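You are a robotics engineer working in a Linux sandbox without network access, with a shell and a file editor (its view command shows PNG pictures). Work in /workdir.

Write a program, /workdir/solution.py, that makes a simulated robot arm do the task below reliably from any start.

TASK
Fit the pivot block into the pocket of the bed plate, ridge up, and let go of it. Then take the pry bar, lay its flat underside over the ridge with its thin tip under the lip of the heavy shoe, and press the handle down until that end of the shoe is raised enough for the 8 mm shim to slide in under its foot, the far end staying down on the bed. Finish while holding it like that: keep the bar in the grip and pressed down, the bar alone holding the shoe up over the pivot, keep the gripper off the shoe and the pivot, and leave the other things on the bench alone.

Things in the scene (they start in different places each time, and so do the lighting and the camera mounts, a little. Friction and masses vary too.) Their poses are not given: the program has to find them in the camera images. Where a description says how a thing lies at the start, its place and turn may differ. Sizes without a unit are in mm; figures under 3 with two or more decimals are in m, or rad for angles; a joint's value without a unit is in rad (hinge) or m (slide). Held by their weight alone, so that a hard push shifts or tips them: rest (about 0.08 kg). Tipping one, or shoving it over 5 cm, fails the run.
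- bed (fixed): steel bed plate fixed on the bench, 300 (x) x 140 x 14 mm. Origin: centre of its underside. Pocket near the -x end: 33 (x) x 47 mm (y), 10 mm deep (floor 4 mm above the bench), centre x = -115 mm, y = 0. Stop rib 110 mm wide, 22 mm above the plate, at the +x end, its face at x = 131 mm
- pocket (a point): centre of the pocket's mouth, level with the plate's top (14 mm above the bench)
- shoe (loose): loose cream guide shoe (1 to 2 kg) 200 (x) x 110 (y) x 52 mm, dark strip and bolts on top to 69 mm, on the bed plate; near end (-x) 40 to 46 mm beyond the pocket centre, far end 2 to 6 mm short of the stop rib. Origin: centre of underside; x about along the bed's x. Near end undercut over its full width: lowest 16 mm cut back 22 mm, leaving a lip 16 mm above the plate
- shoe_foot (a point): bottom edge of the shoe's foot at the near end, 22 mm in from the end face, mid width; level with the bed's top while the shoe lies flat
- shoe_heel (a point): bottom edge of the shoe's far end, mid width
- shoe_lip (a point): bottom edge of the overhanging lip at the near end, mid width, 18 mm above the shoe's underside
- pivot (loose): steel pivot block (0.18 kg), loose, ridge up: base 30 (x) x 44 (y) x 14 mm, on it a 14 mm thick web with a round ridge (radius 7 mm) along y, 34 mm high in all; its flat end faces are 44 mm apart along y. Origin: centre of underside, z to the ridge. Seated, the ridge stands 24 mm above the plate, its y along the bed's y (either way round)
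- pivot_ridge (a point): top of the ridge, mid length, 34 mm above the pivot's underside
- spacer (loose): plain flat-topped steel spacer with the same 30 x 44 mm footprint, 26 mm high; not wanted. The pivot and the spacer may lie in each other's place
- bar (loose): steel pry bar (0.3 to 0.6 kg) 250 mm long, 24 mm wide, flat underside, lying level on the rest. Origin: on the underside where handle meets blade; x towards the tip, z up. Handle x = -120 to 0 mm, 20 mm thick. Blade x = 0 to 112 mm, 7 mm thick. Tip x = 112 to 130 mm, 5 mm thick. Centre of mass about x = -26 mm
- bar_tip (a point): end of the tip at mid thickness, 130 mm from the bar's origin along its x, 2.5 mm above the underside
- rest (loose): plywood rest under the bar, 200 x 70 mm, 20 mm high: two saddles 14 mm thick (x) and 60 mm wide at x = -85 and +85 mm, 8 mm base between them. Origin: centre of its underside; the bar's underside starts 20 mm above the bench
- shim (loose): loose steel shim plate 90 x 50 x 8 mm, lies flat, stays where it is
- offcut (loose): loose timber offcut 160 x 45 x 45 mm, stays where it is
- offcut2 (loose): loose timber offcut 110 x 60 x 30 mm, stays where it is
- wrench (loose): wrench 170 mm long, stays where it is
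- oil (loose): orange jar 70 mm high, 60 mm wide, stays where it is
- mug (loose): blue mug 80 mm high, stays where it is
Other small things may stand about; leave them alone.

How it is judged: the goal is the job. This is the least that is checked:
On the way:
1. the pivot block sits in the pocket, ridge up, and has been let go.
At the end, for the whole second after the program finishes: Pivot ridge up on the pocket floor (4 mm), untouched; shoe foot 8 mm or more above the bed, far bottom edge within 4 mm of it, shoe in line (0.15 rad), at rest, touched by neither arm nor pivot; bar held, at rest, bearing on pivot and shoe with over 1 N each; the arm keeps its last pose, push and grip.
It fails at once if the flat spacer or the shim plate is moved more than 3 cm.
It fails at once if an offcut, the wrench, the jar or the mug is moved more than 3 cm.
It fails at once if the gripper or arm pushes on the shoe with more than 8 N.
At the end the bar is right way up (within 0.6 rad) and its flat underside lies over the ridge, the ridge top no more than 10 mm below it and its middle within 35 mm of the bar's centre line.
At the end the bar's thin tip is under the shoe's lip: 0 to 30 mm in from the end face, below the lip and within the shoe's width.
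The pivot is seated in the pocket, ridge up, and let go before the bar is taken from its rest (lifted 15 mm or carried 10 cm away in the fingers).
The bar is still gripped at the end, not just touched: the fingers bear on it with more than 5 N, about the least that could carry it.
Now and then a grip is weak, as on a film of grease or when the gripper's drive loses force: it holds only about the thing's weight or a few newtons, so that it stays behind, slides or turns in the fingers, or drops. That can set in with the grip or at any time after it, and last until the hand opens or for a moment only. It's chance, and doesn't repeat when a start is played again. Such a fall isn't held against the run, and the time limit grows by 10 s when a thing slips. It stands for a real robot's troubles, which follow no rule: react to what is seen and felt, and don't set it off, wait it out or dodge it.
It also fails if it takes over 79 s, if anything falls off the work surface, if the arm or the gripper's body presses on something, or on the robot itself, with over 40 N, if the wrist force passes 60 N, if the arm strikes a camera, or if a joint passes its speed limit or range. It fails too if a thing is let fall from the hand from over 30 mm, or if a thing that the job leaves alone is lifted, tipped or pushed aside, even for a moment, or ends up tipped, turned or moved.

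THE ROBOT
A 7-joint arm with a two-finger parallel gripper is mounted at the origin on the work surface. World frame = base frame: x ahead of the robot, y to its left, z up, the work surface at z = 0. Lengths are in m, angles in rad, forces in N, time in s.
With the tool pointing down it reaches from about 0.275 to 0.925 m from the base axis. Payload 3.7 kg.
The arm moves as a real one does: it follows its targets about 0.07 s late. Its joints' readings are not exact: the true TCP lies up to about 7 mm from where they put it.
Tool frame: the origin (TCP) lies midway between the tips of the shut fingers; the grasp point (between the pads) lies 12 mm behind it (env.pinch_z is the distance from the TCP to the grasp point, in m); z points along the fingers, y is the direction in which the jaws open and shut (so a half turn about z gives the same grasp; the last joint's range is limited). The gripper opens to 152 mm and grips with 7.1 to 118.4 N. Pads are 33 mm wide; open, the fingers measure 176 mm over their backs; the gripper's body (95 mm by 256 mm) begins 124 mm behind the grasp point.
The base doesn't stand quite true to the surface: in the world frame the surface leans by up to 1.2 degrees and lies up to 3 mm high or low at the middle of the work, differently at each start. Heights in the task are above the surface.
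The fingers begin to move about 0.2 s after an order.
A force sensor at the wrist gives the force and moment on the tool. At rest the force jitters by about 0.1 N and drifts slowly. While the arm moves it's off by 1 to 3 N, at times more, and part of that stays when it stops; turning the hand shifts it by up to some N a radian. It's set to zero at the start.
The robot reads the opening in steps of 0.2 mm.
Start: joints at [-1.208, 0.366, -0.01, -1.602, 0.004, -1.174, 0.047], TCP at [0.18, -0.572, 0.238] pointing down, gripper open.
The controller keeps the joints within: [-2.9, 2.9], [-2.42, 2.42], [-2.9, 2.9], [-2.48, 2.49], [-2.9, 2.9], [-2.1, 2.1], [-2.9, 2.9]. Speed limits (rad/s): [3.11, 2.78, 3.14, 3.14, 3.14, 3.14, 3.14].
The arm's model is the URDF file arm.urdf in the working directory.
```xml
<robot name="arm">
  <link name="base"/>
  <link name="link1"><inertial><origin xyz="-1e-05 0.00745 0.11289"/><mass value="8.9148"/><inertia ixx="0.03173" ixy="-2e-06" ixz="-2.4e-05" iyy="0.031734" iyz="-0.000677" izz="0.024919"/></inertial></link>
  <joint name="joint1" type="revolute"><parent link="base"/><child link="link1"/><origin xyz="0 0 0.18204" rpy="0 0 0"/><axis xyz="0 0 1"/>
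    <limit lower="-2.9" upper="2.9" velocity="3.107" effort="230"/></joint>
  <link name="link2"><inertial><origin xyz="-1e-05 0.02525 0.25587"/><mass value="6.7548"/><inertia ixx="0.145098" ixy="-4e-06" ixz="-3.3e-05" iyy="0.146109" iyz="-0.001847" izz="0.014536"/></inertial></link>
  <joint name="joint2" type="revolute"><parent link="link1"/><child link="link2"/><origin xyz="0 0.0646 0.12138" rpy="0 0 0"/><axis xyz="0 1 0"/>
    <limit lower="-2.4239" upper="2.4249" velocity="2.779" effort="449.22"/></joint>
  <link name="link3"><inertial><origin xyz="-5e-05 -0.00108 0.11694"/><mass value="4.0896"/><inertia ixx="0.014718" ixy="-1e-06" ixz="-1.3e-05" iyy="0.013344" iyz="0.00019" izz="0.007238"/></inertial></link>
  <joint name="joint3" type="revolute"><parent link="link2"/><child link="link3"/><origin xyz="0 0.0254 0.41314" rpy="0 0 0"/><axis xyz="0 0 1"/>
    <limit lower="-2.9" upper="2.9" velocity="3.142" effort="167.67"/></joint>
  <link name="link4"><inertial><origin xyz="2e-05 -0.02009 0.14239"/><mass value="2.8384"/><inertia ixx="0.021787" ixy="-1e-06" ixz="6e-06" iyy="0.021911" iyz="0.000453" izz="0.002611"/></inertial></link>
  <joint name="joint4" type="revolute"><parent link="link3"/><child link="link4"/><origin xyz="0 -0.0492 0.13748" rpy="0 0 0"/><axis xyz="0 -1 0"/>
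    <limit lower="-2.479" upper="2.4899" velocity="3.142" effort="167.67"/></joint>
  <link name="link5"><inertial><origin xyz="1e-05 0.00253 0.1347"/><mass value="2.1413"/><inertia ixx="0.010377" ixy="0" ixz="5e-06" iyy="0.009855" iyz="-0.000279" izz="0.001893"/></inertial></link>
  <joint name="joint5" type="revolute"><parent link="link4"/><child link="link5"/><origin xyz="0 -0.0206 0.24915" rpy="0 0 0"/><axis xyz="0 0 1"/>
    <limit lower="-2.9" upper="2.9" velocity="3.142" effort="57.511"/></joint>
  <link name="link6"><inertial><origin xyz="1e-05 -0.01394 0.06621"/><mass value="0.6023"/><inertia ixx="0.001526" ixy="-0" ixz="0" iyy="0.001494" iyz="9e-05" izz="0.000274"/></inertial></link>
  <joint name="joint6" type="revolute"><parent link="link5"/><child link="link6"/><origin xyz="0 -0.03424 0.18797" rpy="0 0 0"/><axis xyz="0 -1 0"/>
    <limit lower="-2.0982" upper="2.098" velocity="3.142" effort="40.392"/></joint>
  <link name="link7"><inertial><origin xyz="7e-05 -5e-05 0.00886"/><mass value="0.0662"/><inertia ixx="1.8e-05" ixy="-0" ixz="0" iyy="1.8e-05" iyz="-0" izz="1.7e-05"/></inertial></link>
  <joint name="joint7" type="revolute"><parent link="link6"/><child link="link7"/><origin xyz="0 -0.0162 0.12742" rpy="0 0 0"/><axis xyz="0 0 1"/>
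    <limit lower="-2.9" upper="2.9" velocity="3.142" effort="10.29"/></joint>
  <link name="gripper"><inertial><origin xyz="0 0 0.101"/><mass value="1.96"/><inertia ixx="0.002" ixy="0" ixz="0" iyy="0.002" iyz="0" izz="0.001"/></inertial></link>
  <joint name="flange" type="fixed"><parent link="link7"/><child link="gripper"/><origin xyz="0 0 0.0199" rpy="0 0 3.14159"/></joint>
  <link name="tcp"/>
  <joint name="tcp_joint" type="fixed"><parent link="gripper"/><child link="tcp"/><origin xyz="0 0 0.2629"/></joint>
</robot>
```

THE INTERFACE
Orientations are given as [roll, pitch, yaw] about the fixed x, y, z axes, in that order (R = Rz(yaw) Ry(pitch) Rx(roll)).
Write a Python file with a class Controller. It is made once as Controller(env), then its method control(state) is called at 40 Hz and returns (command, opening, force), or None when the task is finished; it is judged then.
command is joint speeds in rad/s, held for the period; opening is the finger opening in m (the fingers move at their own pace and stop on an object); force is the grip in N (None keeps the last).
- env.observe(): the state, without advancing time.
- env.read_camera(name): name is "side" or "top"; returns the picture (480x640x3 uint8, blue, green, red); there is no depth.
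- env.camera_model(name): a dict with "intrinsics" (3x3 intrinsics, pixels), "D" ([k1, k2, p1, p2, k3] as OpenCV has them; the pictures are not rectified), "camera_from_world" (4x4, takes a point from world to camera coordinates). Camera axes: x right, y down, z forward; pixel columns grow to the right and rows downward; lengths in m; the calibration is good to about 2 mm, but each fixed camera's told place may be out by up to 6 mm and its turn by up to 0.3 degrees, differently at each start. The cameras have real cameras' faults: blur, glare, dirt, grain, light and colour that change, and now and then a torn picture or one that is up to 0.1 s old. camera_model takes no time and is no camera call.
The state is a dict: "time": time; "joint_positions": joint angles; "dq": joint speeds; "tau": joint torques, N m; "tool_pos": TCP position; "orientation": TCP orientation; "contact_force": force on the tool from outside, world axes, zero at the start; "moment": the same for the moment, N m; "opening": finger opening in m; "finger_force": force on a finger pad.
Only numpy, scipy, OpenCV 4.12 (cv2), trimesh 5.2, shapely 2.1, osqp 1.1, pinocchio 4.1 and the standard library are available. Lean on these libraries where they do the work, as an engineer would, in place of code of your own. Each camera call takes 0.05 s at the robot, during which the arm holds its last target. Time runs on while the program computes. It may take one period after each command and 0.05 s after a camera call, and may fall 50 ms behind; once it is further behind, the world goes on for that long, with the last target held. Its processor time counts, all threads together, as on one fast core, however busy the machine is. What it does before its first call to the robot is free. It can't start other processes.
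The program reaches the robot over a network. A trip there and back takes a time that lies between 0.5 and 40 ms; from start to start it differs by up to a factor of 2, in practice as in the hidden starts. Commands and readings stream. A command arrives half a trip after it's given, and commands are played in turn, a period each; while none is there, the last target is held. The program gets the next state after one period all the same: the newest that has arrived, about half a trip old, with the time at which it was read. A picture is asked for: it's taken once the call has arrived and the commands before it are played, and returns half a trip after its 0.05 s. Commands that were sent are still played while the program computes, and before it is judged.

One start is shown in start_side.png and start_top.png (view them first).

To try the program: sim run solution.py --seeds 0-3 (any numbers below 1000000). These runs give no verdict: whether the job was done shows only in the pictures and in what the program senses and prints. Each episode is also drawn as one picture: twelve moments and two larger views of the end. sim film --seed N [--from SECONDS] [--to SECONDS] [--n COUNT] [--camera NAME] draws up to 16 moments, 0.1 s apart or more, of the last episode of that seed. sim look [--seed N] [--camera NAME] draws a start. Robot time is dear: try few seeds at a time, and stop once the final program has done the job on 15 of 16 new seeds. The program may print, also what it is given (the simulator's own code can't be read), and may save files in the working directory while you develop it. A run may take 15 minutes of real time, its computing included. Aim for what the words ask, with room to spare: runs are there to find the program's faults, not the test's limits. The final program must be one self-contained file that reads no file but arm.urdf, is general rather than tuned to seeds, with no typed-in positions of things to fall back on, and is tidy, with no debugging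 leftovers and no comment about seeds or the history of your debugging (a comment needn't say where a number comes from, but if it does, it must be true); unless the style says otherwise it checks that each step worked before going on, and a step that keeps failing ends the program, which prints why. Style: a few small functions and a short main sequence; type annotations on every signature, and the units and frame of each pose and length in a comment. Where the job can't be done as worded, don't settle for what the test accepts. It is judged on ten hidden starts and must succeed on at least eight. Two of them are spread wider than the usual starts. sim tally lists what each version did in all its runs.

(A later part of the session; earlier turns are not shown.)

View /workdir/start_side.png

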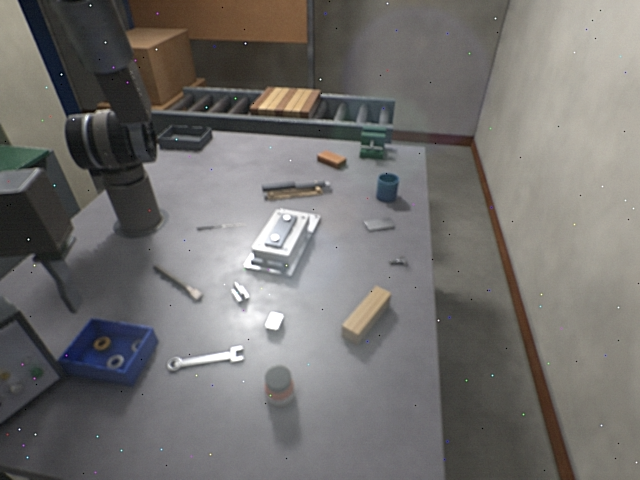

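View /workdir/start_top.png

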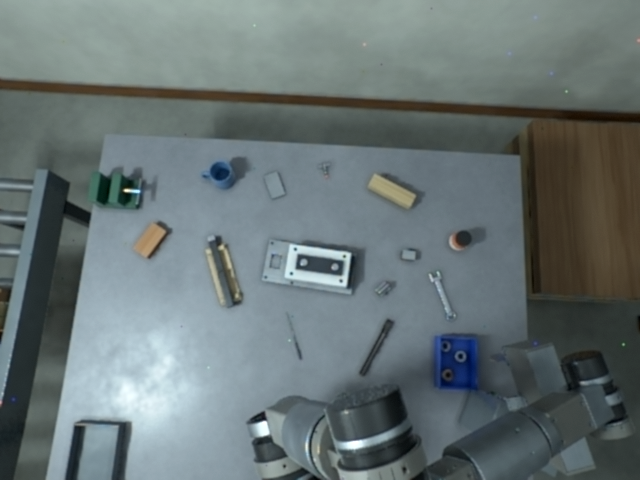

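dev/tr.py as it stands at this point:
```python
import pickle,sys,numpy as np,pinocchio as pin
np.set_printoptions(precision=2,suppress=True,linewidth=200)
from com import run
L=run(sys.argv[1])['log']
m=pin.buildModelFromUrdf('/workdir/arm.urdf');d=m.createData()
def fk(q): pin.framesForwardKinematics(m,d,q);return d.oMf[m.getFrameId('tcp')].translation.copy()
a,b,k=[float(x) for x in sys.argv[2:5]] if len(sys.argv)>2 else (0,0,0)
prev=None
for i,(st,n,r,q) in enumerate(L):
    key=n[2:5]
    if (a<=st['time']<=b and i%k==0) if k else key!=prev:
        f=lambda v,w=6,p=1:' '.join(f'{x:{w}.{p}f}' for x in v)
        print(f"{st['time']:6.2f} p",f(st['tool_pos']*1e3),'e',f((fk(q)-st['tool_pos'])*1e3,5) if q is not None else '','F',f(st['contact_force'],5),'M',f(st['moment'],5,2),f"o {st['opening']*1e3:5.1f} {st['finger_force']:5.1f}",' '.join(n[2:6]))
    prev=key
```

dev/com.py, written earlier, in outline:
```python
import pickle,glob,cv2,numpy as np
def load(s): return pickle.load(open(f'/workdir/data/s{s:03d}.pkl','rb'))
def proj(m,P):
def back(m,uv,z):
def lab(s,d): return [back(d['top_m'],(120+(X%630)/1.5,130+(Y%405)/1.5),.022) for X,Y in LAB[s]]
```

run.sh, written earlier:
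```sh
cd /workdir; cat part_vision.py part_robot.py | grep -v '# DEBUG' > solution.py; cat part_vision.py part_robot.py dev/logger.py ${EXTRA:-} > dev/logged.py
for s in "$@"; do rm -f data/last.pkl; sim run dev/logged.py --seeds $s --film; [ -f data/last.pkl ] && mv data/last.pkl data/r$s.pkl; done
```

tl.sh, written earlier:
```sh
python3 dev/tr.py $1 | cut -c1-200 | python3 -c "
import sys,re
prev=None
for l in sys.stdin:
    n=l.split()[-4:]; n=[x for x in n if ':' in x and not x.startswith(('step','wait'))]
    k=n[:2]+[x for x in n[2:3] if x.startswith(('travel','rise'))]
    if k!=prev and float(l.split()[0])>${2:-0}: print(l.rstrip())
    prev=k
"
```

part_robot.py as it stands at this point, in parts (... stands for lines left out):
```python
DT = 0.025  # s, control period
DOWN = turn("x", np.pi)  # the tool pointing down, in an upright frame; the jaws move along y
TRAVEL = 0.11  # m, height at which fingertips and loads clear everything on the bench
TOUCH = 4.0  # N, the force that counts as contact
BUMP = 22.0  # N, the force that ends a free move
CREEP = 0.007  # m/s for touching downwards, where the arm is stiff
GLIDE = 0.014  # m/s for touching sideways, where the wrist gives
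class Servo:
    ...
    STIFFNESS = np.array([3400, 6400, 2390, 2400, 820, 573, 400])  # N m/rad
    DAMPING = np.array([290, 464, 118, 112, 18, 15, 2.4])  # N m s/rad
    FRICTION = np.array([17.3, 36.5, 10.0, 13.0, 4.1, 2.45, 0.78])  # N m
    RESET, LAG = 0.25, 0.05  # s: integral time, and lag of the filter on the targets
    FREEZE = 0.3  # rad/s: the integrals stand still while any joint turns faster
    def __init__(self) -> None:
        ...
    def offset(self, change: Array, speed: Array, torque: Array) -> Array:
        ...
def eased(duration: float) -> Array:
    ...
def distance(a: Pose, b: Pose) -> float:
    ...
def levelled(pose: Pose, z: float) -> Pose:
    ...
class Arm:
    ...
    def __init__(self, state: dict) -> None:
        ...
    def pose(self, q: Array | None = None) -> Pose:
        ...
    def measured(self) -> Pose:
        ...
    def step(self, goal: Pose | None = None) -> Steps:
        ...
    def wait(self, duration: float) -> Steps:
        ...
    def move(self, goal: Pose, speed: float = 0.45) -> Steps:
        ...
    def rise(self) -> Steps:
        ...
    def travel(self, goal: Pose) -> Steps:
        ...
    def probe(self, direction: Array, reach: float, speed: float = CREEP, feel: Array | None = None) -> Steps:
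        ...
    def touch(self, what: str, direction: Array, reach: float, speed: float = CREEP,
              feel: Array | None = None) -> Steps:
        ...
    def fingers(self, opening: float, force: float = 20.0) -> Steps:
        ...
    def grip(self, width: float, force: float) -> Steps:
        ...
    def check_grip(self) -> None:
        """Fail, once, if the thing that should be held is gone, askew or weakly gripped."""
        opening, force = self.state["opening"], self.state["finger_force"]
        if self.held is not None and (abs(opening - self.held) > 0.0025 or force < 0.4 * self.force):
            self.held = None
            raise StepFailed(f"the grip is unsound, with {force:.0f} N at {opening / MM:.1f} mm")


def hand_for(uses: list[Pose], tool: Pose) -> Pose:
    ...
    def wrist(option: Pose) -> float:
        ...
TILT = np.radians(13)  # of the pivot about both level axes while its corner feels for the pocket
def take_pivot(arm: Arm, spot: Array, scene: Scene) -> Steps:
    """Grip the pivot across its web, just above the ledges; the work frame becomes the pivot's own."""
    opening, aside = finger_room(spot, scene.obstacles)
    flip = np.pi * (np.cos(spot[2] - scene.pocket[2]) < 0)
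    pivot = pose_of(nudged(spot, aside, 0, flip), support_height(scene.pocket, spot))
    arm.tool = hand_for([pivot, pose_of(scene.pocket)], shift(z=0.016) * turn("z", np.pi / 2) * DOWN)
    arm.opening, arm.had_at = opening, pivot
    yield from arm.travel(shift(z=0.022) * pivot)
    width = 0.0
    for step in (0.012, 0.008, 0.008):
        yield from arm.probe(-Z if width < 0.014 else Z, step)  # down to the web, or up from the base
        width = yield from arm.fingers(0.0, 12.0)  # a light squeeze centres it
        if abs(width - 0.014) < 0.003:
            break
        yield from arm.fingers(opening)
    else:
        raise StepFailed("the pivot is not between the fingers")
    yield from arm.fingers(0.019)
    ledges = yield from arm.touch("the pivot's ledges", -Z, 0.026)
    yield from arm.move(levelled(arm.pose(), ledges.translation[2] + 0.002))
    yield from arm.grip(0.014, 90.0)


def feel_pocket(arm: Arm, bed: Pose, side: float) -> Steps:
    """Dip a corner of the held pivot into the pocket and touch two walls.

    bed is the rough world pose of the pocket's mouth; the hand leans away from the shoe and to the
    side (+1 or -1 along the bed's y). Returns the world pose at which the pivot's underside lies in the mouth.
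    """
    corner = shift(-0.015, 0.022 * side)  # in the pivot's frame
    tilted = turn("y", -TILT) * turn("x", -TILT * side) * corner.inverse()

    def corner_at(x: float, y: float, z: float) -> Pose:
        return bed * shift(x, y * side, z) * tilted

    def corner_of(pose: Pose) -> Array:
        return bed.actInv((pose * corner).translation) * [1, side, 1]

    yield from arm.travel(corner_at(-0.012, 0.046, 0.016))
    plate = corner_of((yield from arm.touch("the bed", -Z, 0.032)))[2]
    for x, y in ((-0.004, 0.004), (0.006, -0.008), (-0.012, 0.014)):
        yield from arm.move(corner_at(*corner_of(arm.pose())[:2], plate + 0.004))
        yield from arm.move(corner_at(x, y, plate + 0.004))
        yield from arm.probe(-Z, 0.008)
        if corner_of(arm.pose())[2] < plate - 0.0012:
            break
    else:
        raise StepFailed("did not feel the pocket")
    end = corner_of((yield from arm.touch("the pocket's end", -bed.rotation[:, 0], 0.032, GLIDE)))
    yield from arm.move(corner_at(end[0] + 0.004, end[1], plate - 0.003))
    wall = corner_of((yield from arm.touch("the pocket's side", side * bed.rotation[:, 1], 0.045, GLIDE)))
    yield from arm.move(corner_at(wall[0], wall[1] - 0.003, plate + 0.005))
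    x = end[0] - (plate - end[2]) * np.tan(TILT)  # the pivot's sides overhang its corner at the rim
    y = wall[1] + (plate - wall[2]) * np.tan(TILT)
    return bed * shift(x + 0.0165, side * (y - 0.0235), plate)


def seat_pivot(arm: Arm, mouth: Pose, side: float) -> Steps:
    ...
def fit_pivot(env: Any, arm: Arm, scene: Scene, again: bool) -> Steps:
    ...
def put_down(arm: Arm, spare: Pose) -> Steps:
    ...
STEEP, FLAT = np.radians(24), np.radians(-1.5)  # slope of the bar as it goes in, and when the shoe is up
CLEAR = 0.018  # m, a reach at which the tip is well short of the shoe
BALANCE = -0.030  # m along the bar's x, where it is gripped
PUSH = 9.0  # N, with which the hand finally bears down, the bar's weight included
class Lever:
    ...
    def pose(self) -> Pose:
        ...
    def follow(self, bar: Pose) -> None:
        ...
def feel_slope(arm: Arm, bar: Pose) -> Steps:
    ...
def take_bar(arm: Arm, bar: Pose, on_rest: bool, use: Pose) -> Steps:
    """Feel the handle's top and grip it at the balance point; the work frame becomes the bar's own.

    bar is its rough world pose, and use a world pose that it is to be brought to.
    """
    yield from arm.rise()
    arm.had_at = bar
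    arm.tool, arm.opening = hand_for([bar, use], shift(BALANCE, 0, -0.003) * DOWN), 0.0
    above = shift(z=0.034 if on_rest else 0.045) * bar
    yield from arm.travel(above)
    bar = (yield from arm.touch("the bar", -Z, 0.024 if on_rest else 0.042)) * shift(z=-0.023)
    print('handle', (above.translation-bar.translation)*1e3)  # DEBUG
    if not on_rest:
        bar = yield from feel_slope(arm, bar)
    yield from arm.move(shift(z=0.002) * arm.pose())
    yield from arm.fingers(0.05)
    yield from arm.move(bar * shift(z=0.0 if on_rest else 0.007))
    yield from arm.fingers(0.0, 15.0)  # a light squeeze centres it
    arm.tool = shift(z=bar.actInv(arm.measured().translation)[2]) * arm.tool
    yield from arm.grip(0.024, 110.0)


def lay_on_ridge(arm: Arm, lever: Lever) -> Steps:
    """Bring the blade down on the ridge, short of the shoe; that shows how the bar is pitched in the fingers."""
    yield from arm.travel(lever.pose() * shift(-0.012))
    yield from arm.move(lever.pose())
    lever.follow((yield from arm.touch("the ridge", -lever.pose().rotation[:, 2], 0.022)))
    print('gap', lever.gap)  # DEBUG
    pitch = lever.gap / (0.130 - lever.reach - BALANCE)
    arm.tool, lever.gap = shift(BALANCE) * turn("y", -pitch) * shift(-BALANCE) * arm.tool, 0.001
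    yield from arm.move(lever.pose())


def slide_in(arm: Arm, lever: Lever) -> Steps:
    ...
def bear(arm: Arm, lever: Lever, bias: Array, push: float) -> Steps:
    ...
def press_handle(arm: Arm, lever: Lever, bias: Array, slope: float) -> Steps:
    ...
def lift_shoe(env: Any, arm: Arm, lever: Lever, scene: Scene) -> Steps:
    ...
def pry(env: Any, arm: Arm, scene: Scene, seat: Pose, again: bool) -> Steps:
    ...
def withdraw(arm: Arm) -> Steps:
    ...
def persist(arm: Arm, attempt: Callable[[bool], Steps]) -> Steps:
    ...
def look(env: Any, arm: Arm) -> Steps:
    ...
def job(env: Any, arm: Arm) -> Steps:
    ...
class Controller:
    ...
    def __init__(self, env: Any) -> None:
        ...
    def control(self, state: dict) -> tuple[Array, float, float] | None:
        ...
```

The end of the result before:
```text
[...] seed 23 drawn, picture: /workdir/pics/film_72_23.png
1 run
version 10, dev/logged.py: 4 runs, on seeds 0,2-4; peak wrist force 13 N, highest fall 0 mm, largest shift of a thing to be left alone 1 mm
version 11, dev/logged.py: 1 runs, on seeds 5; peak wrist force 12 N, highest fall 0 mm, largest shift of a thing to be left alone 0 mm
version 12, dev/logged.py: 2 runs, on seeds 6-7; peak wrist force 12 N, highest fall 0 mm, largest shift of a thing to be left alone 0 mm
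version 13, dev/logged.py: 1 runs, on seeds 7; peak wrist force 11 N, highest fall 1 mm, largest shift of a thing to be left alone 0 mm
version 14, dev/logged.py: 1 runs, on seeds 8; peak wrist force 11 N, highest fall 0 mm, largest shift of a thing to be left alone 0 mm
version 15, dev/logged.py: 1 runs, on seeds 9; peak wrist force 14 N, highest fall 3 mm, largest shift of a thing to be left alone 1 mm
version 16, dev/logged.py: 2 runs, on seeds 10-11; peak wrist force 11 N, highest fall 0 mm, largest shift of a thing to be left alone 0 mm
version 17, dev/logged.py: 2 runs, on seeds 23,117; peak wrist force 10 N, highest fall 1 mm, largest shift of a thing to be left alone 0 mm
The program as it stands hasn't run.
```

```bash
cd /workdir && bash dev/tl.sh 23 4 | head -32; python3 dev/tr.py 23 23.2 25.7 3 | cut -c1-125;  bash dev/tl.sh 117 4 | head -24
```

```text
  5.74 p  488.7 -445.5  126.9 e  -1.4   0.6  -1.0 F  -1.9   0.7   0.3 M  0.02  0.01 -0.00 o  54.0   0.0 fit_pivot:783 take_pivot:713 travel:638 move:621
  6.39 p  486.8 -444.0   36.1 e   0.6  -0.9   1.9 F  -1.7   0.1  -1.9 M  0.04  0.02  0.03 o  54.0   0.0 fit_pivot:783 take_pivot:716 probe:647 wait:607
  8.47 p  487.6 -444.6   26.6 e  -0.8   0.2  -0.6 F  -1.6   0.6  -0.3 M  0.02 -0.00  0.01 o  54.0   0.0 fit_pivot:783 take_pivot:717 fingers:673 step:599
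  8.97 p  487.7 -444.6   26.6 e  -0.9   0.2  -0.6 F  -1.6   0.2  -0.1 M  0.02 -0.08  0.01 o  14.0  12.0 fit_pivot:783 take_pivot:723 fingers:673 step:599
  9.39 p  487.7 -444.6   26.6 e  -0.9   0.3  -0.6 F  -1.5   0.5  -0.1 M  0.02  0.00  0.01 o  19.0   0.0 fit_pivot:783 take_pivot:724 touch:663 probe:647
 10.04 p  487.2 -444.3   24.6 e  -1.0   0.1   1.1 F  -1.4   1.5  12.8 M  0.15 -0.11  0.00 o  19.0   6.9 fit_pivot:783 take_pivot:725 move:621 step:599
 10.22 p  486.1 -444.2   25.7 e   0.0  -0.0   1.0 F  -1.3   0.5   0.4 M  0.02  0.01  0.02 o  19.0   0.0 fit_pivot:783 take_pivot:726 grip:680 fingers:673
 10.57 p  486.7 -445.0   27.2 e  -0.5   0.8  -0.5 F  -1.5   0.1  -1.3 M -0.00  0.00  0.03 o  13.5  89.9 fit_pivot:785 feel_pocket:744 travel:636 rise:632
 11.24 p  487.8 -446.1  130.0 e  -1.6   2.0  -4.0 F  -1.6   0.5   0.9 M -0.01 -0.07  0.01 o  13.8  68.5 fit_pivot:785 feel_pocket:744 travel:637 move:621
 13.42 p  735.9   18.4  126.9 e  -0.5  -0.5  -0.9 F  -0.8   0.4  -1.9 M  0.03 -0.03  0.04 o  13.8  68.5 fit_pivot:785 feel_pocket:744 travel:638 move:621
 14.12 p  738.7   20.8   46.7 e   1.0  -0.3   6.7 F  -0.3   1.6  -5.6 M  0.59 -0.91  0.03 o  13.8  68.5 fit_pivot:785 feel_pocket:745 touch:663 probe:647
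 15.84 p  739.7   20.2   44.9 e  -0.5   1.1   1.2 F  -1.3   0.4   1.6 M  0.26 -0.37  0.05 o  13.8  68.5 fit_pivot:785 feel_pocket:747 move:621 step:599
 16.02 p  739.5   21.3   48.0 e  -0.3   0.0   1.0 F  -0.6   1.0  -1.7 M  0.47 -0.72  0.03 o  13.8  68.5 fit_pivot:785 feel_pocket:748 move:621 step:599
 16.47 p  697.9   22.8   52.0 e  -0.8  -0.3  -3.0 F  -2.6   0.9  -1.4 M  0.47 -0.44  0.01 o  13.8  68.5 fit_pivot:785 feel_pocket:749 probe:647 wait:607
 17.97 p  697.0   21.9   41.6 e  -0.5   0.8  -0.6 F  -0.8   0.1  -1.9 M  0.40 -0.72  0.05 o  13.8  68.5 fit_pivot:785 feel_pocket:754 touch:663 probe:647
 19.52 p  700.2   38.9   41.2 e  -0.7  -1.1  -0.7 F  -0.4  -4.4   0.6 M -1.24 -0.47  0.37 o  13.8  68.5 fit_pivot:785 feel_pocket:755 move:621 step:599
 19.69 p  699.2   36.3   41.5 e   0.2  -1.4   0.5 F  -0.8  -0.0  -2.2 M  0.36 -0.71  0.05 o  13.8  68.5 fit_pivot:785 feel_pocket:756 touch:663 probe:647
 22.17 p  728.6   27.7   42.0 e  -1.0   0.5  -0.7 F  -5.9   3.0   3.0 M  0.94  1.11 -0.29 o  13.5  90.0 fit_pivot:785 feel_pocket:757 move:621 step:599
 22.39 p  727.3   27.5   48.4 e  -1.7   1.0   1.5 F  -0.9   1.5  -1.2 M  0.44 -0.67  0.04 o  13.5  90.0 fit_pivot:786 seat_pivot:766 move:621 step:599
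 23.09 p  723.7   26.3   48.3 e  -0.4   1.2  -4.6 F  -1.7  -0.2  -1.1 M -0.05  0.04  0.03 o  13.5  90.0 fit_pivot:786 seat_pivot:767 touch:663 probe:647
 25.22 p  723.0   27.0   31.9 e   0.0   0.9   1.1 F  -2.9   2.1   6.8 M  0.30  0.57  0.03 o  13.5  90.0 fit_pivot:786 seat_pivot:771 fingers:673 step:599
 25.69 p  723.3   27.7   33.2 e  -0.3   0.3  -0.2 F  -0.7   0.4   0.4 M -0.02 -0.03  0.03 o  24.0   0.0 pry:946 take_bar:857 rise:632 move:621
 26.37 p  725.5   28.9  130.4 e  -2.6  -1.0  -4.4 F  -0.1   0.7   2.1 M  0.03 -0.04  0.02 o  24.0   0.0 pry:946 take_bar:861 travel:637 move:621
 27.69 p  479.6  336.2  107.6 e   0.8  -1.6  -0.7 F  -1.2   1.6   0.2 M  0.12  0.06  0.03 o   0.5   0.0 pry:946 take_bar:861 travel:638 move:621
 28.17 p  478.3  335.2   61.2 e   2.1  -0.6   1.7 F  -0.8   0.6  -3.1 M -0.00 -0.01  0.02 o   0.5   0.0 pry:946 take_bar:862 touch:663 probe:647
 31.64 p  480.4  334.6   41.9 e  -0.7  -0.2   1.1 F  -1.8  -0.5  12.0 M -0.27  0.22  0.01 o   0.5   6.4 pry:946 take_bar:866 move:621 step:599
 31.82 p  479.8  334.3   44.3 e  -0.1   0.1   0.7 F  -0.6   0.3   0.2 M  0.02 -0.02  0.01 o   0.5   0.0 pry:946 take_bar:867 fingers:673 step:599
 32.44 p  480.3  334.7   45.5 e  -0.6  -0.3  -0.6 F  -0.7   0.5  -0.1 M  0.05 -0.02  0.04 o  49.8   0.0 pry:946 take_bar:868 move:621 step:599
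 32.82 p  480.0  334.2   18.5 e   0.4   0.5   0.4 F  -1.1  -0.5  -2.3 M  0.03 -0.00  0.04 o  50.0   0.0 pry:946 take_bar:869 fingers:673 step:599
 33.27 p  479.9  334.1   16.8 e   0.5   0.6   2.2 F   0.4   1.1  -0.5 M  0.13 -0.21  0.00 o  24.0  14.9 pry:946 take_bar:871 grip:680 fingers:673
 33.57 p  480.2  334.3   17.7 e   0.2   0.3   1.2 F  -0.2   1.3  -5.0 M  0.10 -0.05  0.03 o  23.5 109.7 pry:949 lay_on_ridge:876 travel:636 rise:632
 34.22 p  482.3  336.0  108.2 e  -1.9  -1.4  -3.4 F  -0.3   1.2  -2.6 M  0.11 -0.04  0.02 o  23.5 109.7 pry:949 lay_on_ridge:876 travel:637 move:621
 23.27 p  724.6   26.8   47.8 e  -1.3   0.7  -4.2 F  -1.1   0.4  -2.0 M  0.05  0.04  0.04 o  13.5  90.0 fit_pivot:786 seat_pi
 23.34 p  724.7   26.8   47.8 e  -1.3   0.7  -4.2 F  -0.7   0.7  -2.1 M  0.03 -0.01  0.02 o  13.5  90.0 fit_pivot:786 seat_pi
 23.42 p  724.7   26.8   47.8 e  -1.5   0.9  -4.7 F  -0.8   0.8  -1.7 M  0.06  0.01  0.03 o  13.5  90.0 fit_pivot:786 seat_pi
 23.49 p  724.9   26.8   47.1 e  -2.0   1.0  -4.5 F  -0.6   0.4  -1.4 M  0.01 -0.07  0.04 o  13.5  90.0 fit_pivot:786 seat_pi
 23.57 p  724.5   26.7   45.5 e  -1.8   1.1  -3.4 F  -0.6   1.0  -1.9 M  0.02 -0.07  0.03 o  13.5  90.0 fit_pivot:786 seat_pi
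 23.64 p  723.4   26.6   43.8 e  -0.8   1.3  -2.3 F  -1.0   0.9  -1.7 M  0.01  0.00  0.05 o  13.5  90.0 fit_pivot:786 seat_pi
 23.72 p  723.1   26.6   42.7 e  -0.4   1.5  -1.7 F  -0.7   0.6  -1.8 M  0.01 -0.03  0.02 o  13.5  90.0 fit_pivot:786 seat_pi
 23.79 p  723.1   26.6   41.9 e  -0.5   1.6  -1.5 F  -0.4   0.7  -1.8 M  0.02 -0.05  0.03 o  13.5  90.0 fit_pivot:786 seat_pi
 23.87 p  723.1   26.6   41.3 e  -0.4   1.8  -1.4 F  -0.3   0.3  -2.0 M  0.00 -0.05  0.03 o  13.5  90.0 fit_pivot:786 seat_pi
 23.94 p  723.1   27.2   40.7 e  -0.4   1.2  -1.3 F  -0.5   0.0  -1.7 M -0.02 -0.04  0.03 o  13.5  90.0 fit_pivot:786 seat_pi
 24.02 p  723.1   27.9   40.1 e  -0.3   0.6  -1.3 F  -0.5   0.7  -1.9 M  0.03 -0.03  0.03 o  13.5  90.0 fit_pivot:786 seat_pi
 24.09 p  723.1   28.1   39.6 e  -0.3   0.3  -1.3 F  -0.6   0.4  -1.8 M  0.02 -0.04  0.04 o  13.5  90.0 fit_pivot:786 seat_pi
 24.17 p  723.2   28.1   39.1 e  -0.4   0.1  -1.3 F  -0.5   0.8  -1.8 M  0.04 -0.04  0.04 o  13.5  90.0 fit_pivot:786 seat_pi
 24.24 p  723.2   28.1   38.6 e  -0.4   0.1  -1.3 F  -0.0   1.1  -1.8 M  0.06 -0.05  0.05 o  13.5  90.0 fit_pivot:786 seat_pi
 24.32 p  723.2   28.1   38.1 e  -0.4  -0.0  -1.3 F  -0.6   1.1  -2.0 M  0.03 -0.05  0.03 o  13.5  90.0 fit_pivot:786 seat_pi
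 24.39 p  723.2   28.1   37.5 e  -0.3  -0.1  -1.3 F  -0.5   0.9  -2.2 M  0.02 -0.04  0.04 o  13.5  90.0 fit_pivot:786 seat_pi
 24.47 p  723.2   28.1   37.0 e  -0.4  -0.2  -1.3 F  -0.5   0.8  -2.2 M  0.00 -0.03  0.03 o  13.5  90.0 fit_pivot:786 seat_pi
 24.54 p  723.2   28.1   36.5 e  -0.4  -0.2  -1.3 F  -0.4   0.5  -1.5 M  0.01 -0.03  0.04 o  13.5  90.0 fit_pivot:786 seat_pi
 24.62 p  723.3   28.1   36.0 e  -0.4  -0.3  -1.3 F  -0.6   0.3  -1.7 M -0.01 -0.04  0.01 o  13.5  90.0 fit_pivot:786 seat_pi
 24.69 p  723.3   28.1   35.4 e  -0.4  -0.4  -1.3 F  -0.4   0.3  -1.3 M  0.01 -0.04  0.01 o  13.5  90.0 fit_pivot:786 seat_pi
 24.77 p  723.3   27.6   34.9 e  -0.4   0.0  -1.3 F  -1.0   0.5  -1.2 M  0.00 -0.03  0.04 o  13.5  90.0 fit_pivot:786 seat_pi
 24.84 p  723.3   27.0   34.4 e  -0.4   0.6  -1.3 F  -0.9   0.6  -1.8 M -0.01 -0.04  0.05 o  13.5  90.0 fit_pivot:786 seat_pi
 24.92 p  723.3   27.0   33.9 e  -0.4   0.7  -1.3 F  -1.2   1.1  -2.0 M  0.07  0.01  0.03 o  13.5  90.0 fit_pivot:786 seat_pi
 24.99 p  723.2   27.0   33.3 e  -0.3   0.8  -1.3 F  -1.1   1.3  -1.3 M  0.08  0.10  0.04 o  13.5  90.0 fit_pivot:786 seat_pi
 25.07 p  723.1   27.0   32.8 e  -0.2   0.8  -1.3 F  -1.4   1.1  -1.0 M  0.09  0.19  0.03 o  13.5  90.0 fit_pivot:786 seat_pi
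 25.14 p  723.0   27.0   32.3 e  -0.0   0.9  -1.2 F  -2.0   0.7  -1.5 M  0.10  0.30  0.04 o  13.5  90.0 fit_pivot:786 seat_pi
 25.22 p  723.0   27.0   31.9 e   0.0   0.9   1.1 F  -2.9   2.1   6.8 M  0.30  0.57  0.03 o  13.5  90.0 fit_pivot:786 seat_pi
 25.29 p  723.0   27.0   32.4 e   0.0   1.0   0.6 F  -1.1   1.2  -2.2 M  0.06  0.05  0.01 o  14.0  20.0 fit_pivot:786 seat_pi
 25.37 p  723.2   27.0   33.2 e  -0.2   0.9  -0.2 F  -1.8   1.1  -1.3 M  0.09  0.22  0.04 o  14.0  20.0 fit_pivot:786 seat_pi
 25.44 p  723.3   27.0   33.3 e  -0.3   0.9  -0.3 F  -0.1   0.8   0.3 M  0.05 -0.09  0.03 o  15.5   0.0 fit_pivot:786 seat_pi
 25.52 p  723.3   27.0   33.3 e  -0.3   0.9  -0.3 F  -0.7   0.7   0.3 M  0.05 -0.04  0.02 o  22.0   0.0 fit_pivot:786 seat_pi
 25.59 p  723.3   27.0   33.3 e  -0.3   0.9  -0.3 F  -0.7   0.5   0.3 M  0.02 -0.03  0.02 o  23.5   0.0 fit_pivot:786 seat_pi
 25.67 p  723.3   27.4   33.3 e  -0.3   0.6  -0.3 F  -0.7   0.7   0.4 M  0.07 -0.03  0.01 o  24.0   0.0 fit_pivot:786 seat_pi
  4.55 p  634.3 -272.0  125.8 e  -1.7  -1.5   0.2 F  -0.1   0.8   0.0 M -0.02 -0.05  0.00 o  43.8   0.0 fit_pivot:783 take_pivot:713 travel:638 move:621
  5.20 p  632.5 -271.5   36.3 e   0.1  -2.0   1.7 F  -0.4   0.9  -2.2 M -0.01  0.01 -0.00 o  43.8   0.0 fit_pivot:783 take_pivot:716 probe:647 wait:607
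  6.12 p  632.8 -274.0   35.3 e  -0.8   0.0   1.0 F  -0.9   1.4   5.1 M  0.02  0.23 -0.02 o  43.8   2.2 fit_pivot:783 take_pivot:717 fingers:673 step:599
  6.72 p  632.4 -273.8   36.4 e  -0.4  -0.2  -0.1 F  -0.0   1.0   0.0 M -0.01 -0.02 -0.01 o   0.5   0.0 fit_pivot:783 take_pivot:720 fingers:673 step:599
  7.35 p  633.7 -274.2   38.0 e  -1.6   0.3  -1.7 F   0.2   1.0   0.0 M  0.02 -0.00 -0.00 o  43.8   0.0 fit_pivot:783 take_pivot:716 probe:647 wait:607
  8.03 p  632.3 -273.8   35.1 e  -1.2  -0.1   1.1 F  -0.4   2.5  13.7 M  0.11  0.12 -0.02 o  43.8   6.6 fit_pivot:783 take_pivot:717 fingers:673 step:599
  8.62 p  631.6 -273.9   36.6 e  -0.5   0.1  -0.4 F  -0.1   0.6   0.0 M -0.01 -0.03 -0.01 o   0.5   0.0 fit_pivot:783 take_pivot:720 fingers:673 step:599
  9.25 p  631.9 -274.1   37.4 e  -0.8   0.2  -1.2 F  -0.0   1.2   0.0 M -0.01 -0.02 -0.01 o  43.8   0.0 fit_pivot:783 take_pivot:716 probe:647 wait:607
  9.93 p  631.4 -273.9   35.1 e  -1.2   0.3   1.1 F  -0.7   1.9  12.1 M  0.02  0.01 -0.01 o  43.8   5.7 fit_pivot:783 take_pivot:717 fingers:673 step:599
 10.53 p  630.3 -274.4   36.6 e  -0.1   0.8  -0.4 F  -0.1   0.9  -0.1 M -0.01 -0.03 -0.02 o   0.5   0.0 fit_pivot:783 take_pivot:720 fingers:673 step:599
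 11.15 p  629.9 -275.1   36.7 e   0.3   1.5  -0.5 F  -0.2   0.6  -0.2 M -0.02 -0.02 -0.01 o  43.8   0.0 withdraw:965 fingers:673 step:599
 11.62 p  631.2 -275.5   38.1 e  -1.0   2.0  -1.8 F  -0.4   0.5  -0.0 M  0.02 -0.03  0.00 o  55.8   0.0 withdraw:967 travel:636 rise:632 move:621
 12.22 p  632.2 -276.0  114.4 e  -2.0   2.4  -4.4 F   0.2   0.7   2.4 M -0.03 -0.03  0.00 o  55.8   0.0 withdraw:967 travel:637 move:621 step:599
 13.82 p  177.6 -573.3  288.9 e   2.4   1.4  -1.1 F  -0.5  -0.3   0.1 M  0.00  0.02 -0.01 o  55.8   0.0 withdraw:967 travel:638 move:621 step:599
 14.00 p  177.4 -572.8  288.9 e   2.5   1.0  -1.2 F  -0.2  -0.0  -0.2 M  0.03 -0.00  0.00 o  55.8   0.0 withdraw:968 wait:607 step:599
 14.20 p  177.6 -573.2  288.8 e   2.4   1.4  -1.1 F  -0.5  -0.2   0.4 M  0.02 -0.02  0.00 o  55.8   0.0 fit_pivot:783 take_pivot:713 travel:637 move:621
 16.25 p  635.1 -270.6  126.2 e  -2.5  -2.8  -0.2 F  -0.3   0.4   0.5 M -0.03 -0.03 -0.01 o  43.5   0.0 fit_pivot:783 take_pivot:713 travel:638 move:621
 16.90 p  633.2 -270.1   36.2 e  -0.6  -3.3   1.8 F  -0.3   0.4  -2.2 M -0.01  0.03 -0.00 o  43.5   0.0 fit_pivot:783 take_pivot:716 probe:647 wait:607
 17.85 p  632.6 -274.2   35.0 e  -0.6   0.3   1.1 F  -0.7   2.0  12.3 M  0.06  0.29 -0.01 o  43.5   5.8 fit_pivot:783 take_pivot:717 fingers:673 step:599
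 18.45 p  632.1 -274.0   36.0 e  -0.2   0.1   0.1 F  -0.2   0.9  -0.4 M -0.01 -0.02 -0.01 o   0.5   0.0 fit_pivot:783 take_pivot:720 fingers:673 step:599
 19.07 p  632.6 -274.2   37.2 e  -0.6   0.3  -1.2 F   0.2   1.0  -0.3 M -0.01 -0.00 -0.01 o  43.5   0.0 fit_pivot:783 take_pivot:716 probe:647 wait:607
 20.57 p  632.2 -273.5   28.7 e  -0.8  -0.5  -0.6 F  -0.1   0.4  -0.0 M -0.01 -0.01 -0.00 o  43.5   0.0 fit_pivot:783 take_pivot:717 fingers:673 step:599
 21.05 p  631.8 -274.2   28.7 e  -0.5   0.2  -0.6 F  -0.2   1.1  -0.6 M  0.01 -0.04  0.00 o  13.0  11.7 fit_pivot:783 take_pivot:723 fingers:673 step:599
 21.48 p  631.6 -275.0   28.7 e  -0.2   1.0  -0.7 F  -0.4   0.7   0.3 M -0.03 -0.01 -0.00 o  19.0   0.0 fit_pivot:783 take_pivot:724 touch:663 probe:647
Exception ignored on flushing sys.stdout:
BrokenPipeError: [Errno 32] Broken pipe
```

```bash
cd /workdir && python3 dev/tr.py 23 10.4 11.3 2 | cut -c1-112; echo; python3 dev/tr.py 23 14.0 16.0 3 | cut -c1-112;echo; python3 dev/tr.py 23 21.4 22.4 2 | cut -c1-112; bash dev/tl.sh 23 34; python3 - <<'E'
import sys;sys.path.insert(0,'dev')
from com import *
for s in (5,6,7,8,9,10,11,117,23):
    L=run(s)['log'];print(s,sorted({(round(st['opening']*1e3,1),round(st['finger_force']/5)*5) for st,n,r,q in L if r and r[1]>80 and 'grip' not in ' '.join(n)}))
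E
```

```text
 10.44 p  485.8 -444.2   26.3 e   0.4   0.1   0.3 F  -0.5   0.3  -1.8 M -0.06 -0.25 -0.01 o  17.2   0.1 fit_pivo
 10.49 p  486.3 -444.6   26.8 e  -0.1   0.5  -0.1 F  -2.0   0.3  -1.2 M  0.03  0.03  0.01 o  13.5  89.9 fit_pivo
 10.54 p  486.6 -444.9   27.1 e  -0.4   0.8  -0.4 F  -1.2  -0.3  -1.6 M -0.01 -0.06  0.03 o  13.5  89.9 fit_pivo
 10.59 p  486.7 -445.0   27.2 e  -0.5   0.8  -0.2 F  -1.8   0.2  -1.5 M -0.00 -0.03  0.02 o  13.5  89.9 fit_pivo
 10.64 p  486.8 -445.1   27.4 e  -0.6   0.9   2.1 F  -1.2  -0.0  -2.4 M -0.06 -0.08  0.01 o  13.5  89.9 fit_pivo
 10.69 p  486.4 -444.8   28.0 e  -0.3   0.6   7.0 F  -1.7  -0.1  -3.4 M -0.03 -0.07  0.02 o  13.8  73.2 fit_pivo
 10.74 p  485.8 -444.2   30.4 e   0.3   0.0  13.5 F  -2.5   0.3  -4.5 M  0.00 -0.02  0.01 o  13.8  69.0 fit_pivo
 10.79 p  485.2 -443.7   35.7 e   0.9  -0.5  19.9 F  -2.1   1.5  -6.2 M  0.00 -0.03  0.01 o  13.8  68.6 fit_pivo
 10.84 p  485.0 -443.3   44.7 e   1.1  -0.8  24.5 F  -1.5   0.7  -6.0 M  0.02 -0.00  0.02 o  13.8  68.5 fit_pivo
 10.89 p  485.1 -443.4   56.8 e   1.0  -0.7  26.7 F  -1.6   0.5  -4.9 M  0.01 -0.01  0.02 o  13.8  68.5 fit_pivo
 10.94 p  485.6 -443.6   71.1 e   0.5  -0.5  26.0 F  -0.3   0.1  -3.0 M  0.01 -0.02  0.01 o  13.8  68.5 fit_pivo
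 10.99 p  486.2 -444.0   86.3 e  -0.1  -0.1  22.5 F  -1.2   0.4  -1.6 M  0.00 -0.04  0.01 o  13.8  68.5 fit_pivo
 11.04 p  487.0 -444.5  100.8 e  -0.8   0.3  16.8 F  -2.2   0.7  -0.3 M  0.01 -0.05  0.03 o  13.8  68.5 fit_pivo
 11.09 p  487.6 -444.9  113.2 e  -1.5   0.8   9.9 F  -2.1  -0.2  -0.0 M  0.01 -0.03  0.03 o  13.8  68.5 fit_pivo
 11.14 p  488.1 -445.4  122.6 e  -1.9   1.2   3.0 F  -1.6   0.0   0.9 M  0.08 -0.08  0.02 o  13.8  68.5 fit_pivo
 11.19 p  488.0 -446.1  128.2 e  -1.8   2.0  -2.2 F  -1.9  -0.6   1.9 M -0.06  0.03  0.03 o  13.8  68.5 fit_pivo
 11.24 p  487.8 -446.1  130.0 e  -1.6   2.0  -4.0 F  -1.6   0.5   0.9 M -0.01 -0.07  0.01 o  13.8  68.5 fit_pivo
 11.29 p  487.4 -445.8  130.0 e  -1.1   1.7  -4.0 F  -2.1   0.4  -1.8 M  0.09  0.06  0.01 o  13.8  68.5 fit_pivo

 14.04 p  739.3   20.8   51.2 e   0.5  -0.3   2.2 F   0.9   2.4  -5.3 M  0.57 -0.93  0.01 o  13.8  68.5 fit_pivo
 14.12 p  738.7   20.8   46.7 e   1.0  -0.3   6.7 F  -0.3   1.6  -5.6 M  0.59 -0.91  0.03 o  13.8  68.5 fit_pivo
 14.19 p  738.6   20.0   47.7 e   1.2   0.5   5.7 F  -0.6   0.2  -2.8 M  0.35 -0.78  0.08 o  13.8  68.5 fit_pivo
 14.27 p  738.7   20.1   48.5 e   1.0   0.4   4.8 F  -0.9   0.8  -3.4 M  0.47 -0.75  0.05 o  13.8  68.5 fit_pivo
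 14.34 p  739.4   20.2   50.3 e   0.4   0.3   3.1 F  -0.7   1.2  -2.4 M  0.49 -0.75  0.02 o  13.8  68.5 fit_pivo
 14.42 p  740.0   20.2   52.1 e  -0.2   0.3   0.9 F  -0.8   0.8  -1.7 M  0.48 -0.72  0.05 o  13.8  68.5 fit_pivo
 14.49 p  740.0   20.3   52.3 e  -0.3   0.3   0.2 F  -1.6   0.6  -3.4 M  0.48 -0.68  0.03 o  13.8  68.5 fit_pivo
 14.57 p  739.9   20.2   52.3 e  -0.2   0.4  -0.3 F  -1.2   1.0  -1.5 M  0.43 -0.66  0.04 o  13.8  68.5 fit_pivo
 14.64 p  739.8   20.2   51.8 e  -0.2   0.4  -0.3 F  -1.0   0.9  -1.6 M  0.45 -0.74  0.06 o  13.8  68.5 fit_pivo
 14.72 p  739.8   20.2   51.5 e  -0.2   0.5  -0.5 F  -0.9   0.7  -2.6 M  0.44 -0.74  0.06 o  13.8  68.5 fit_pivo
 14.79 p  739.9   20.2   51.2 e  -0.3   0.5  -0.8 F  -0.5   0.6  -2.3 M  0.45 -0.73  0.04 o  13.8  68.5 fit_pivo
 14.87 p  740.0   20.2   51.0 e  -0.4   0.5  -1.1 F  -0.2   0.7  -1.8 M  0.46 -0.75  0.05 o  13.8  68.5 fit_pivo
 14.94 p  740.1   20.3   50.7 e  -0.5   0.6  -1.4 F  -0.4   0.7  -2.0 M  0.46 -0.74  0.03 o  13.8  68.5 fit_pivo
 15.02 p  740.1   20.3   50.5 e  -0.6   0.6  -1.6 F  -0.4   0.5  -2.0 M  0.44 -0.73  0.02 o  13.8  68.5 fit_pivo
 15.09 p  740.2   20.3   50.2 e  -0.8   0.6  -1.9 F  -0.6   0.6  -2.1 M  0.45 -0.74  0.03 o  13.8  68.5 fit_pivo
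 15.17 p  740.2   20.3   49.9 e  -0.9   0.7  -2.1 F  -0.3   0.6  -2.1 M  0.45 -0.73  0.04 o  13.8  68.5 fit_pivo
 15.24 p  740.2   20.3   49.4 e  -0.9   0.7  -2.1 F  -0.5   0.6  -2.1 M  0.46 -0.74  0.02 o  13.8  68.5 fit_pivo
 15.32 p  739.9   20.3   48.3 e  -0.6   0.7  -1.5 F  -0.6   0.9  -1.7 M  0.47 -0.73  0.05 o  13.8  68.5 fit_pivo
 15.39 p  739.7   20.2   47.4 e  -0.4   0.8  -1.2 F  -1.3   0.6  -1.6 M  0.45 -0.74  0.04 o  13.8  68.5 fit_pivo
 15.47 p  739.7   20.2   46.8 e  -0.4   0.9  -1.1 F  -1.0   0.8  -1.7 M  0.47 -0.75  0.03 o  13.8  68.5 fit_pivo
 15.54 p  739.7   20.2   46.4 e  -0.5   0.9  -1.2 F  -0.5   1.1  -1.6 M  0.45 -0.74  0.05 o  13.8  68.5 fit_pivo
 15.62 p  739.8   20.2   45.9 e  -0.5   0.9  -1.3 F  -1.0   0.7  -1.9 M  0.47 -0.74  0.04 o  13.8  68.5 fit_pivo
 15.69 p  739.8   20.3   45.5 e  -0.5   0.9  -1.4 F  -0.9   0.9  -1.9 M  0.45 -0.73  0.06 o  13.8  68.5 fit_pivo
 15.77 p  739.8   20.2   45.1 e  -0.5   1.0  -1.6 F  -1.0   1.1   0.4 M  0.36 -0.57  0.04 o  13.8  68.5 fit_pivo
 15.84 p  739.7   20.2   44.9 e  -0.5   1.1   1.2 F  -1.3   0.4   1.6 M  0.26 -0.37  0.05 o  13.8  68.5 fit_pivo
 15.92 p  739.5   20.7   45.3 e  -0.3   0.6   3.1 F  -1.2   0.7  -2.4 M  0.50 -0.75  0.05 o  13.8  68.5 fit_pivo
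 15.99 p  739.4   21.2   47.3 e  -0.2   0.1   1.7 F  -1.0   1.2  -2.5 M  0.47 -0.72  0.03 o  13.8  68.5 fit_pivo

 21.44 p  718.8   30.3   42.0 e   0.9  -0.6  -0.7 F  -2.3   1.3  -1.5 M  0.67 -0.20 -0.08 o  13.8  68.5 fit_pivo
 21.49 p  719.0   30.1   42.1 e   1.4  -0.5  -0.7 F  -3.1   1.6  -0.5 M  0.70  0.04 -0.14 o  13.8  68.5 fit_pivo
 21.54 p  719.5   29.9   42.1 e   1.5  -0.5  -0.8 F  -3.2   1.5  -1.2 M  0.72  0.07 -0.13 o  13.8  68.5 fit_pivo
 21.59 p  720.4   29.5   42.1 e   1.4  -0.3  -0.8 F  -3.6   1.4  -1.1 M  0.69  0.04 -0.12 o  13.8  68.5 fit_pivo
 21.64 p  721.2   29.2   42.2 e   1.2   0.0  -0.9 F  -3.4   1.2  -0.4 M  0.67  0.08 -0.12 o  13.8  68.5 fit_pivo
 21.69 p  722.0   28.9   42.2 e   1.1   0.1  -0.9 F  -3.5   1.0  -0.4 M  0.60  0.12 -0.13 o  13.8  68.5 fit_pivo
 21.74 p  722.8   28.8   42.2 e   1.1   0.1  -0.9 F  -3.7   1.4  -0.3 M  0.56  0.12 -0.11 o  13.8  68.5 fit_pivo
 21.79 p  723.5   28.7   42.2 e   1.0   0.1  -0.9 F  -3.2   1.0  -0.9 M  0.53  0.15 -0.11 o  13.8  68.5 fit_pivo
 21.84 p  724.3   28.6   42.1 e   0.9   0.1  -0.9 F  -3.3   1.0  -0.7 M  0.54  0.15 -0.12 o  13.8  68.5 fit_pivo
 21.89 p  725.0   28.5   42.1 e   0.9   0.1  -0.9 F  -3.4   0.5  -0.4 M  0.52  0.15 -0.10 o  13.8  68.5 fit_pivo
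 21.94 p  725.8   28.3   42.1 e   0.8   0.1  -0.8 F  -3.3   0.6  -0.2 M  0.51  0.19 -0.12 o  13.8  68.5 fit_pivo
 21.99 p  726.5   28.2   42.0 e   0.8   0.0  -0.8 F  -3.9   1.1  -0.4 M  0.50  0.21 -0.10 o  13.8  68.5 fit_pivo
 22.04 p  727.2   28.1   42.0 e   0.8   0.0  -0.8 F  -3.6   1.2   0.1 M  0.49  0.20 -0.09 o  13.8  68.5 fit_pivo
 22.09 p  727.9   28.0   42.0 e   0.8  -0.0  -0.8 F  -3.7   0.4  -0.1 M  0.49  0.20 -0.09 o  13.8  68.5 fit_pivo
 22.14 p  728.5   27.8   42.0 e  -0.9   0.4  -0.8 F  -5.6   2.6   0.3 M  0.98  0.77 -0.28 o  13.5  90.0 fit_pivo
 22.19 p  728.5   27.7   42.0 e  -1.1   0.5   0.1 F  -6.3   1.9  -0.2 M  0.71  0.82 -0.24 o  13.5  90.0 fit_pivo
 22.24 p  728.0   27.6   41.8 e  -1.4   0.8   3.8 F  -0.5   0.5  -3.7 M  0.48 -0.86  0.05 o  13.5  90.0 fit_pivo
 22.29 p  727.5   27.5   42.6 e  -1.7   0.9   6.5 F  -1.2   0.6  -4.2 M  0.48 -0.73  0.04 o  13.5  90.0 fit_pivo
 22.34 p  727.6   27.5   45.0 e  -2.0   1.0   5.0 F   0.4   1.0  -3.1 M  0.46 -0.84  0.05 o  13.5  90.0 fit_pivo
 22.39 p  727.3   27.5   48.4 e  -1.7   1.0   1.5 F  -0.9   1.5  -1.2 M  0.44 -0.67  0.04 o  13.5  90.0 fit_pivo
 34.22 p  482.3  336.0  108.2 e  -1.9  -1.4  -3.4 F  -0.3   1.2  -2.6 M  0.11 -0.04  0.02 o  23.5 109.7 pry:949 lay_on_ridge:876 travel:637 move:621
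 35.77 p  764.8  155.0  102.7 e  -0.1   2.2   2.2 F   0.3  -0.6  -4.4 M  0.06 -0.11 -0.05 o  23.5 109.7 pry:949 lay_on_ridge:876 travel:638 move:621
 36.57 p  764.5  153.1  116.5 e  -0.4   3.7  -0.1 F  -0.0  -2.0  -5.3 M -1.52  0.31 -0.04 o  23.5 109.7 pry:949 lay_on_ridge:877 move:621 step:599
 36.82 p  760.0  147.5  111.1 e  -0.0  -0.8   0.5 F  -1.3  -3.2  -7.1 M -1.67  0.48  0.00 o  23.5 109.7 pry:949 lay_on_ridge:878 touch:663 probe:647
 39.69 p  761.7  153.5   95.8 e  -0.0  -0.8   0.9 F   0.4  -0.6  -1.1 M -1.77  0.41 -0.05 o  23.5 109.7 pry:949 lay_on_ridge:882 move:621 step:599
 39.99 p  760.9  151.1  103.1 e   0.1  -0.6   0.3 F  -0.2  -1.9  -4.5 M -1.55  0.43 -0.02 o  23.5 109.7 pry:950 slide_in:888 touch:663 probe:647
 43.12 p  747.8  117.6   88.3 e  -0.4   2.1  -0.5 F  -1.0  -0.6  -1.6 M -1.47  0.53  0.05 o  23.5 109.7 pry:950 slide_in:895 move:621 step:599
 43.32 p  750.5  122.7   91.2 e  -0.2   1.7  -0.7 F   0.4   0.2  -4.9 M -1.33  0.28 -0.06 o  23.5 109.7 pry:951 lift_shoe:928 wait:607 step:599
 43.83 p  751.0  126.3   90.9 e  -0.8  -1.9  -0.4 F  -0.2  -0.5  -5.2 M -1.47  0.35 -0.04 o  23.5 109.7 pry:951 lift_shoe:930 press_handle:913 bear:904
 49.51 p  752.2  132.1   40.2 e  -0.7  -0.5  -0.9 F  -1.0   2.4   7.2 M -0.01  0.55 -0.21 o  23.5 109.7 pry:951 lift_shoe:932 wait:607 step:599
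 50.03 p  752.2  132.1   40.2 e  F  -1.1   2.5   6.9 M  0.01  0.54 -0.22 o  23.5 109.7
5 [(13.5, 90), (23.5, 110)]
6 [(13.5, 90), (14.0, 5)]
7 [(13.5, 90), (23.5, 110), (24.0, 5), (24.2, 5)]
8 [(13.5, 90), (23.5, 110), (24.0, 5)]
9 [(3.8, 0), (6.2, 0), (10.2, 0), (13.5, 90), (14.5, 0), (15.2, 0), (17.0, 0), (17.8, 0), (18.0, 0), (18.5, 0), (19.0, 0), (19.2, 0), (19.5, 0), (23.5, 110), (25.2, 0), (27.0, 0), (28.0, 0), (28.5, 0), (29.0, 0), (29.2, 0), (29.5, 0)]
10 [(13.5, 90), (23.5, 110)]
11 [(13.5, 90), (23.5, 110)]
117 [(13.5, 90), (23.5, 110)]
23 [(13.5, 85), (13.5, 90), (13.8, 70), (13.8, 75), (23.5, 110)]
```

```bash
cd /workdir && python3 - <<'E'
s=open('part_robot.py').read()
def rep(a,b):
    global s
    assert s.count(a)==1,a
    s=s.replace(a,b)
rep("force < 0.4 * self.force","force < 0.85 * self.force")
rep('''    opening, aside = finger_room(spot, scene.obstacles)
    flip = np.pi * (np.cos(spot[2] - scene.pocket[2]) < 0)
    pivot = pose_of(nudged(spot, aside, 0, flip), support_height(scene.pocket, spot))
''','''    spot = nudged(spot, dyaw=np.pi * (np.cos(spot[2] - scene.pocket[2]) < 0))
    opening, aside = finger_room(spot, scene.obstacles)
    pivot = pose_of(nudged(spot, aside), support_height(scene.pocket, spot))
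''')
rep("        yield from arm.probe(-Z if width","        contact = yield from arm.probe(-Z if width")
rep('''        yield from arm.fingers(opening)
    else:''','''        yield from arm.fingers(opening)
        if contact is not None:  # the finger that kept away from an obstacle came down on the ridge
            yield from arm.move(arm.pose() * shift(-0.008 * np.sign(aside)))
    else:''')
rep("corner_at(-0.012, 0.046, 0.016)","corner_at(-0.012, 0.046, 0.020)")
rep('"the bed", -Z, 0.032','"the bed", -Z, 0.037')
rep("0.034 if on_rest else 0.045)","0.037 if on_rest else 0.046)")
rep("0.024 if on_rest else 0.042)","0.032 if on_rest else 0.044)")
rep('''short of the shoe; that shows how the bar is pitched in the fingers."""''','''short of the shoe, and correct the lever's geometry by the touch."""''')
rep('''    pitch = lever.gap / (0.130 - lever.reach - BALANCE)
    arm.tool, lever.gap = shift(BALANCE) * turn("y", -pitch) * shift(-BALANCE) * arm.tool, 0.001
''','''    # One touch cannot tell the ridge's height from the bar's pitch in the fingers, so each takes half the error.
    pitch = lever.gap / 2 / (0.130 - lever.reach - BALANCE)
    arm.tool = shift(BALANCE) * turn("y", -pitch) * shift(-BALANCE) * arm.tool
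    lever.axis, lever.gap = shift(z=lever.gap / 2 / np.cos(STEEP)) * lever.axis, 0.001
''')
open('part_robot.py','w').write(s)
E
bash dev/run.sh 121 0 200 201; sim tally | tail -2
```

```text
seed 121: stopped at 63.28 s: the force at the wrist passed 60 N (63.28 s, 1.96 s of it while the program computed)
  peaks (forces smoothed over 0.04 s; joint_speed as a share of its limit): {'wrist_N': 76.86, 'joint_speed': 0.67}
  printed:
    seat 0.011327923858772068 [-0.0002 -0.0002 -0.0113]
    offset [0.0044 0.0082 0.0054] 25.7333 [0.416  0.2686 0.02  ] 0.21568951023931957
    handle [ 0.0945 -0.3311 36.6527]
    gap -0.0031488625560996877
    reach 0.05354600178432653 0.0004955364775160524
    Trying again: the grip is unsound, with 82 N at 23.8 mm.
    offset [0.0044 0.0082 0.0054] 51.5667 [0.479  0.2548 0.01  ] -1.4785765716752366
    handle [-0.2732  0.3428 38.7251]
    pitch -9.416821821148135
seed 121 drawn, picture: /workdir/pics/film_73_121.png
1 run
seed 0: ran (49.83 s, 2.04 s of it while the program computed)
  peaks (forces smoothed over 0.04 s; joint_speed as a share of its limit): {'wrist_N': 9.39, 'joint_speed': 0.53}
  printed:
    seat 0.008344778141336991 [-0.0003 -0.0001 -0.0083]
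    offset [-0.0073 -0.0011  0.0093] 24.9 [0.4436 0.3875 0.02  ] -0.5397553606381866
    handle [ 0.1727 -0.3891 35.0099]
    gap -0.0004991563461469086
    reach 0.058277095565124726 0.0004139995346729913
    push 12.09306570614267 12.100098619033268 -0.0017496214397094984
    lift 0.78738767 0.0125
    Holding the handle down with 12 N; the foot is seen 12 mm up.
seed 0 drawn, picture: /workdir/pics/film_74_0.png
1 run
seed 200: ran (49.97 s, 1.43 s of it while the program computed)
  peaks (forces smoothed over 0.04 s; joint_speed as a share of its limit): {'wrist_N': 10.02, 'joint_speed': 0.49}
  printed:
    seat 0.01136974979899565 [ 0.0005  0.0002 -0.0114]
    offset [0.0069 0.0041 0.0079] 24.7667 [0.4889 0.2561 0.02  ] -0.08856317007977424
    handle [-0.0524 -0.0421 42.8474]
    gap -0.005076231708726989
    reach 0.05916522069788002 0.0003285967544633164
    push 11.123926577085637 11.248365815373543 -0.0003825040934101456
    lift 0.7943571 0.0135
    Holding the handle down with 11 N; the foot is seen 14 mm up.
seed 200 drawn, picture: /workdir/pics/film_75_200.png
1 run
seed 201: ran (53.75 s, 1.72 s of it while the program computed)
  peaks (forces smoothed over 0.04 s; joint_speed as a share of its limit): {'wrist_N': 11.19, 'joint_speed': 0.59}
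  printed:
    seat 0.007622353889606366 [-0.0002 -0.     -0.0076]
    offset [ 0.0006 -0.0032  0.0046] 29.15 [0.3673 0.2891 0.02  ] 0.36781585039886594
    handle [-0.2436  0.1715 39.3096]
    gap -0.004351501422586576
    reach 0.055663171242801956 0.000244570072497424
    push 9.89058439682664 9.765783516155814 -0.0010053489700456927
    lift 0.61140937 0.0095
    Holding the handle down with 10 N; the camera cannot tell the lift.
seed 201 drawn, picture: /workdir/pics/film_76_201.png
1 run
version 18, dev/logged.py: 4 runs, on seeds 0,121,200-201; peak wrist force 77 N, highest fall 0 mm, largest shift of a thing to be left alone 1 mm
The program as it stands hasn't run.
```

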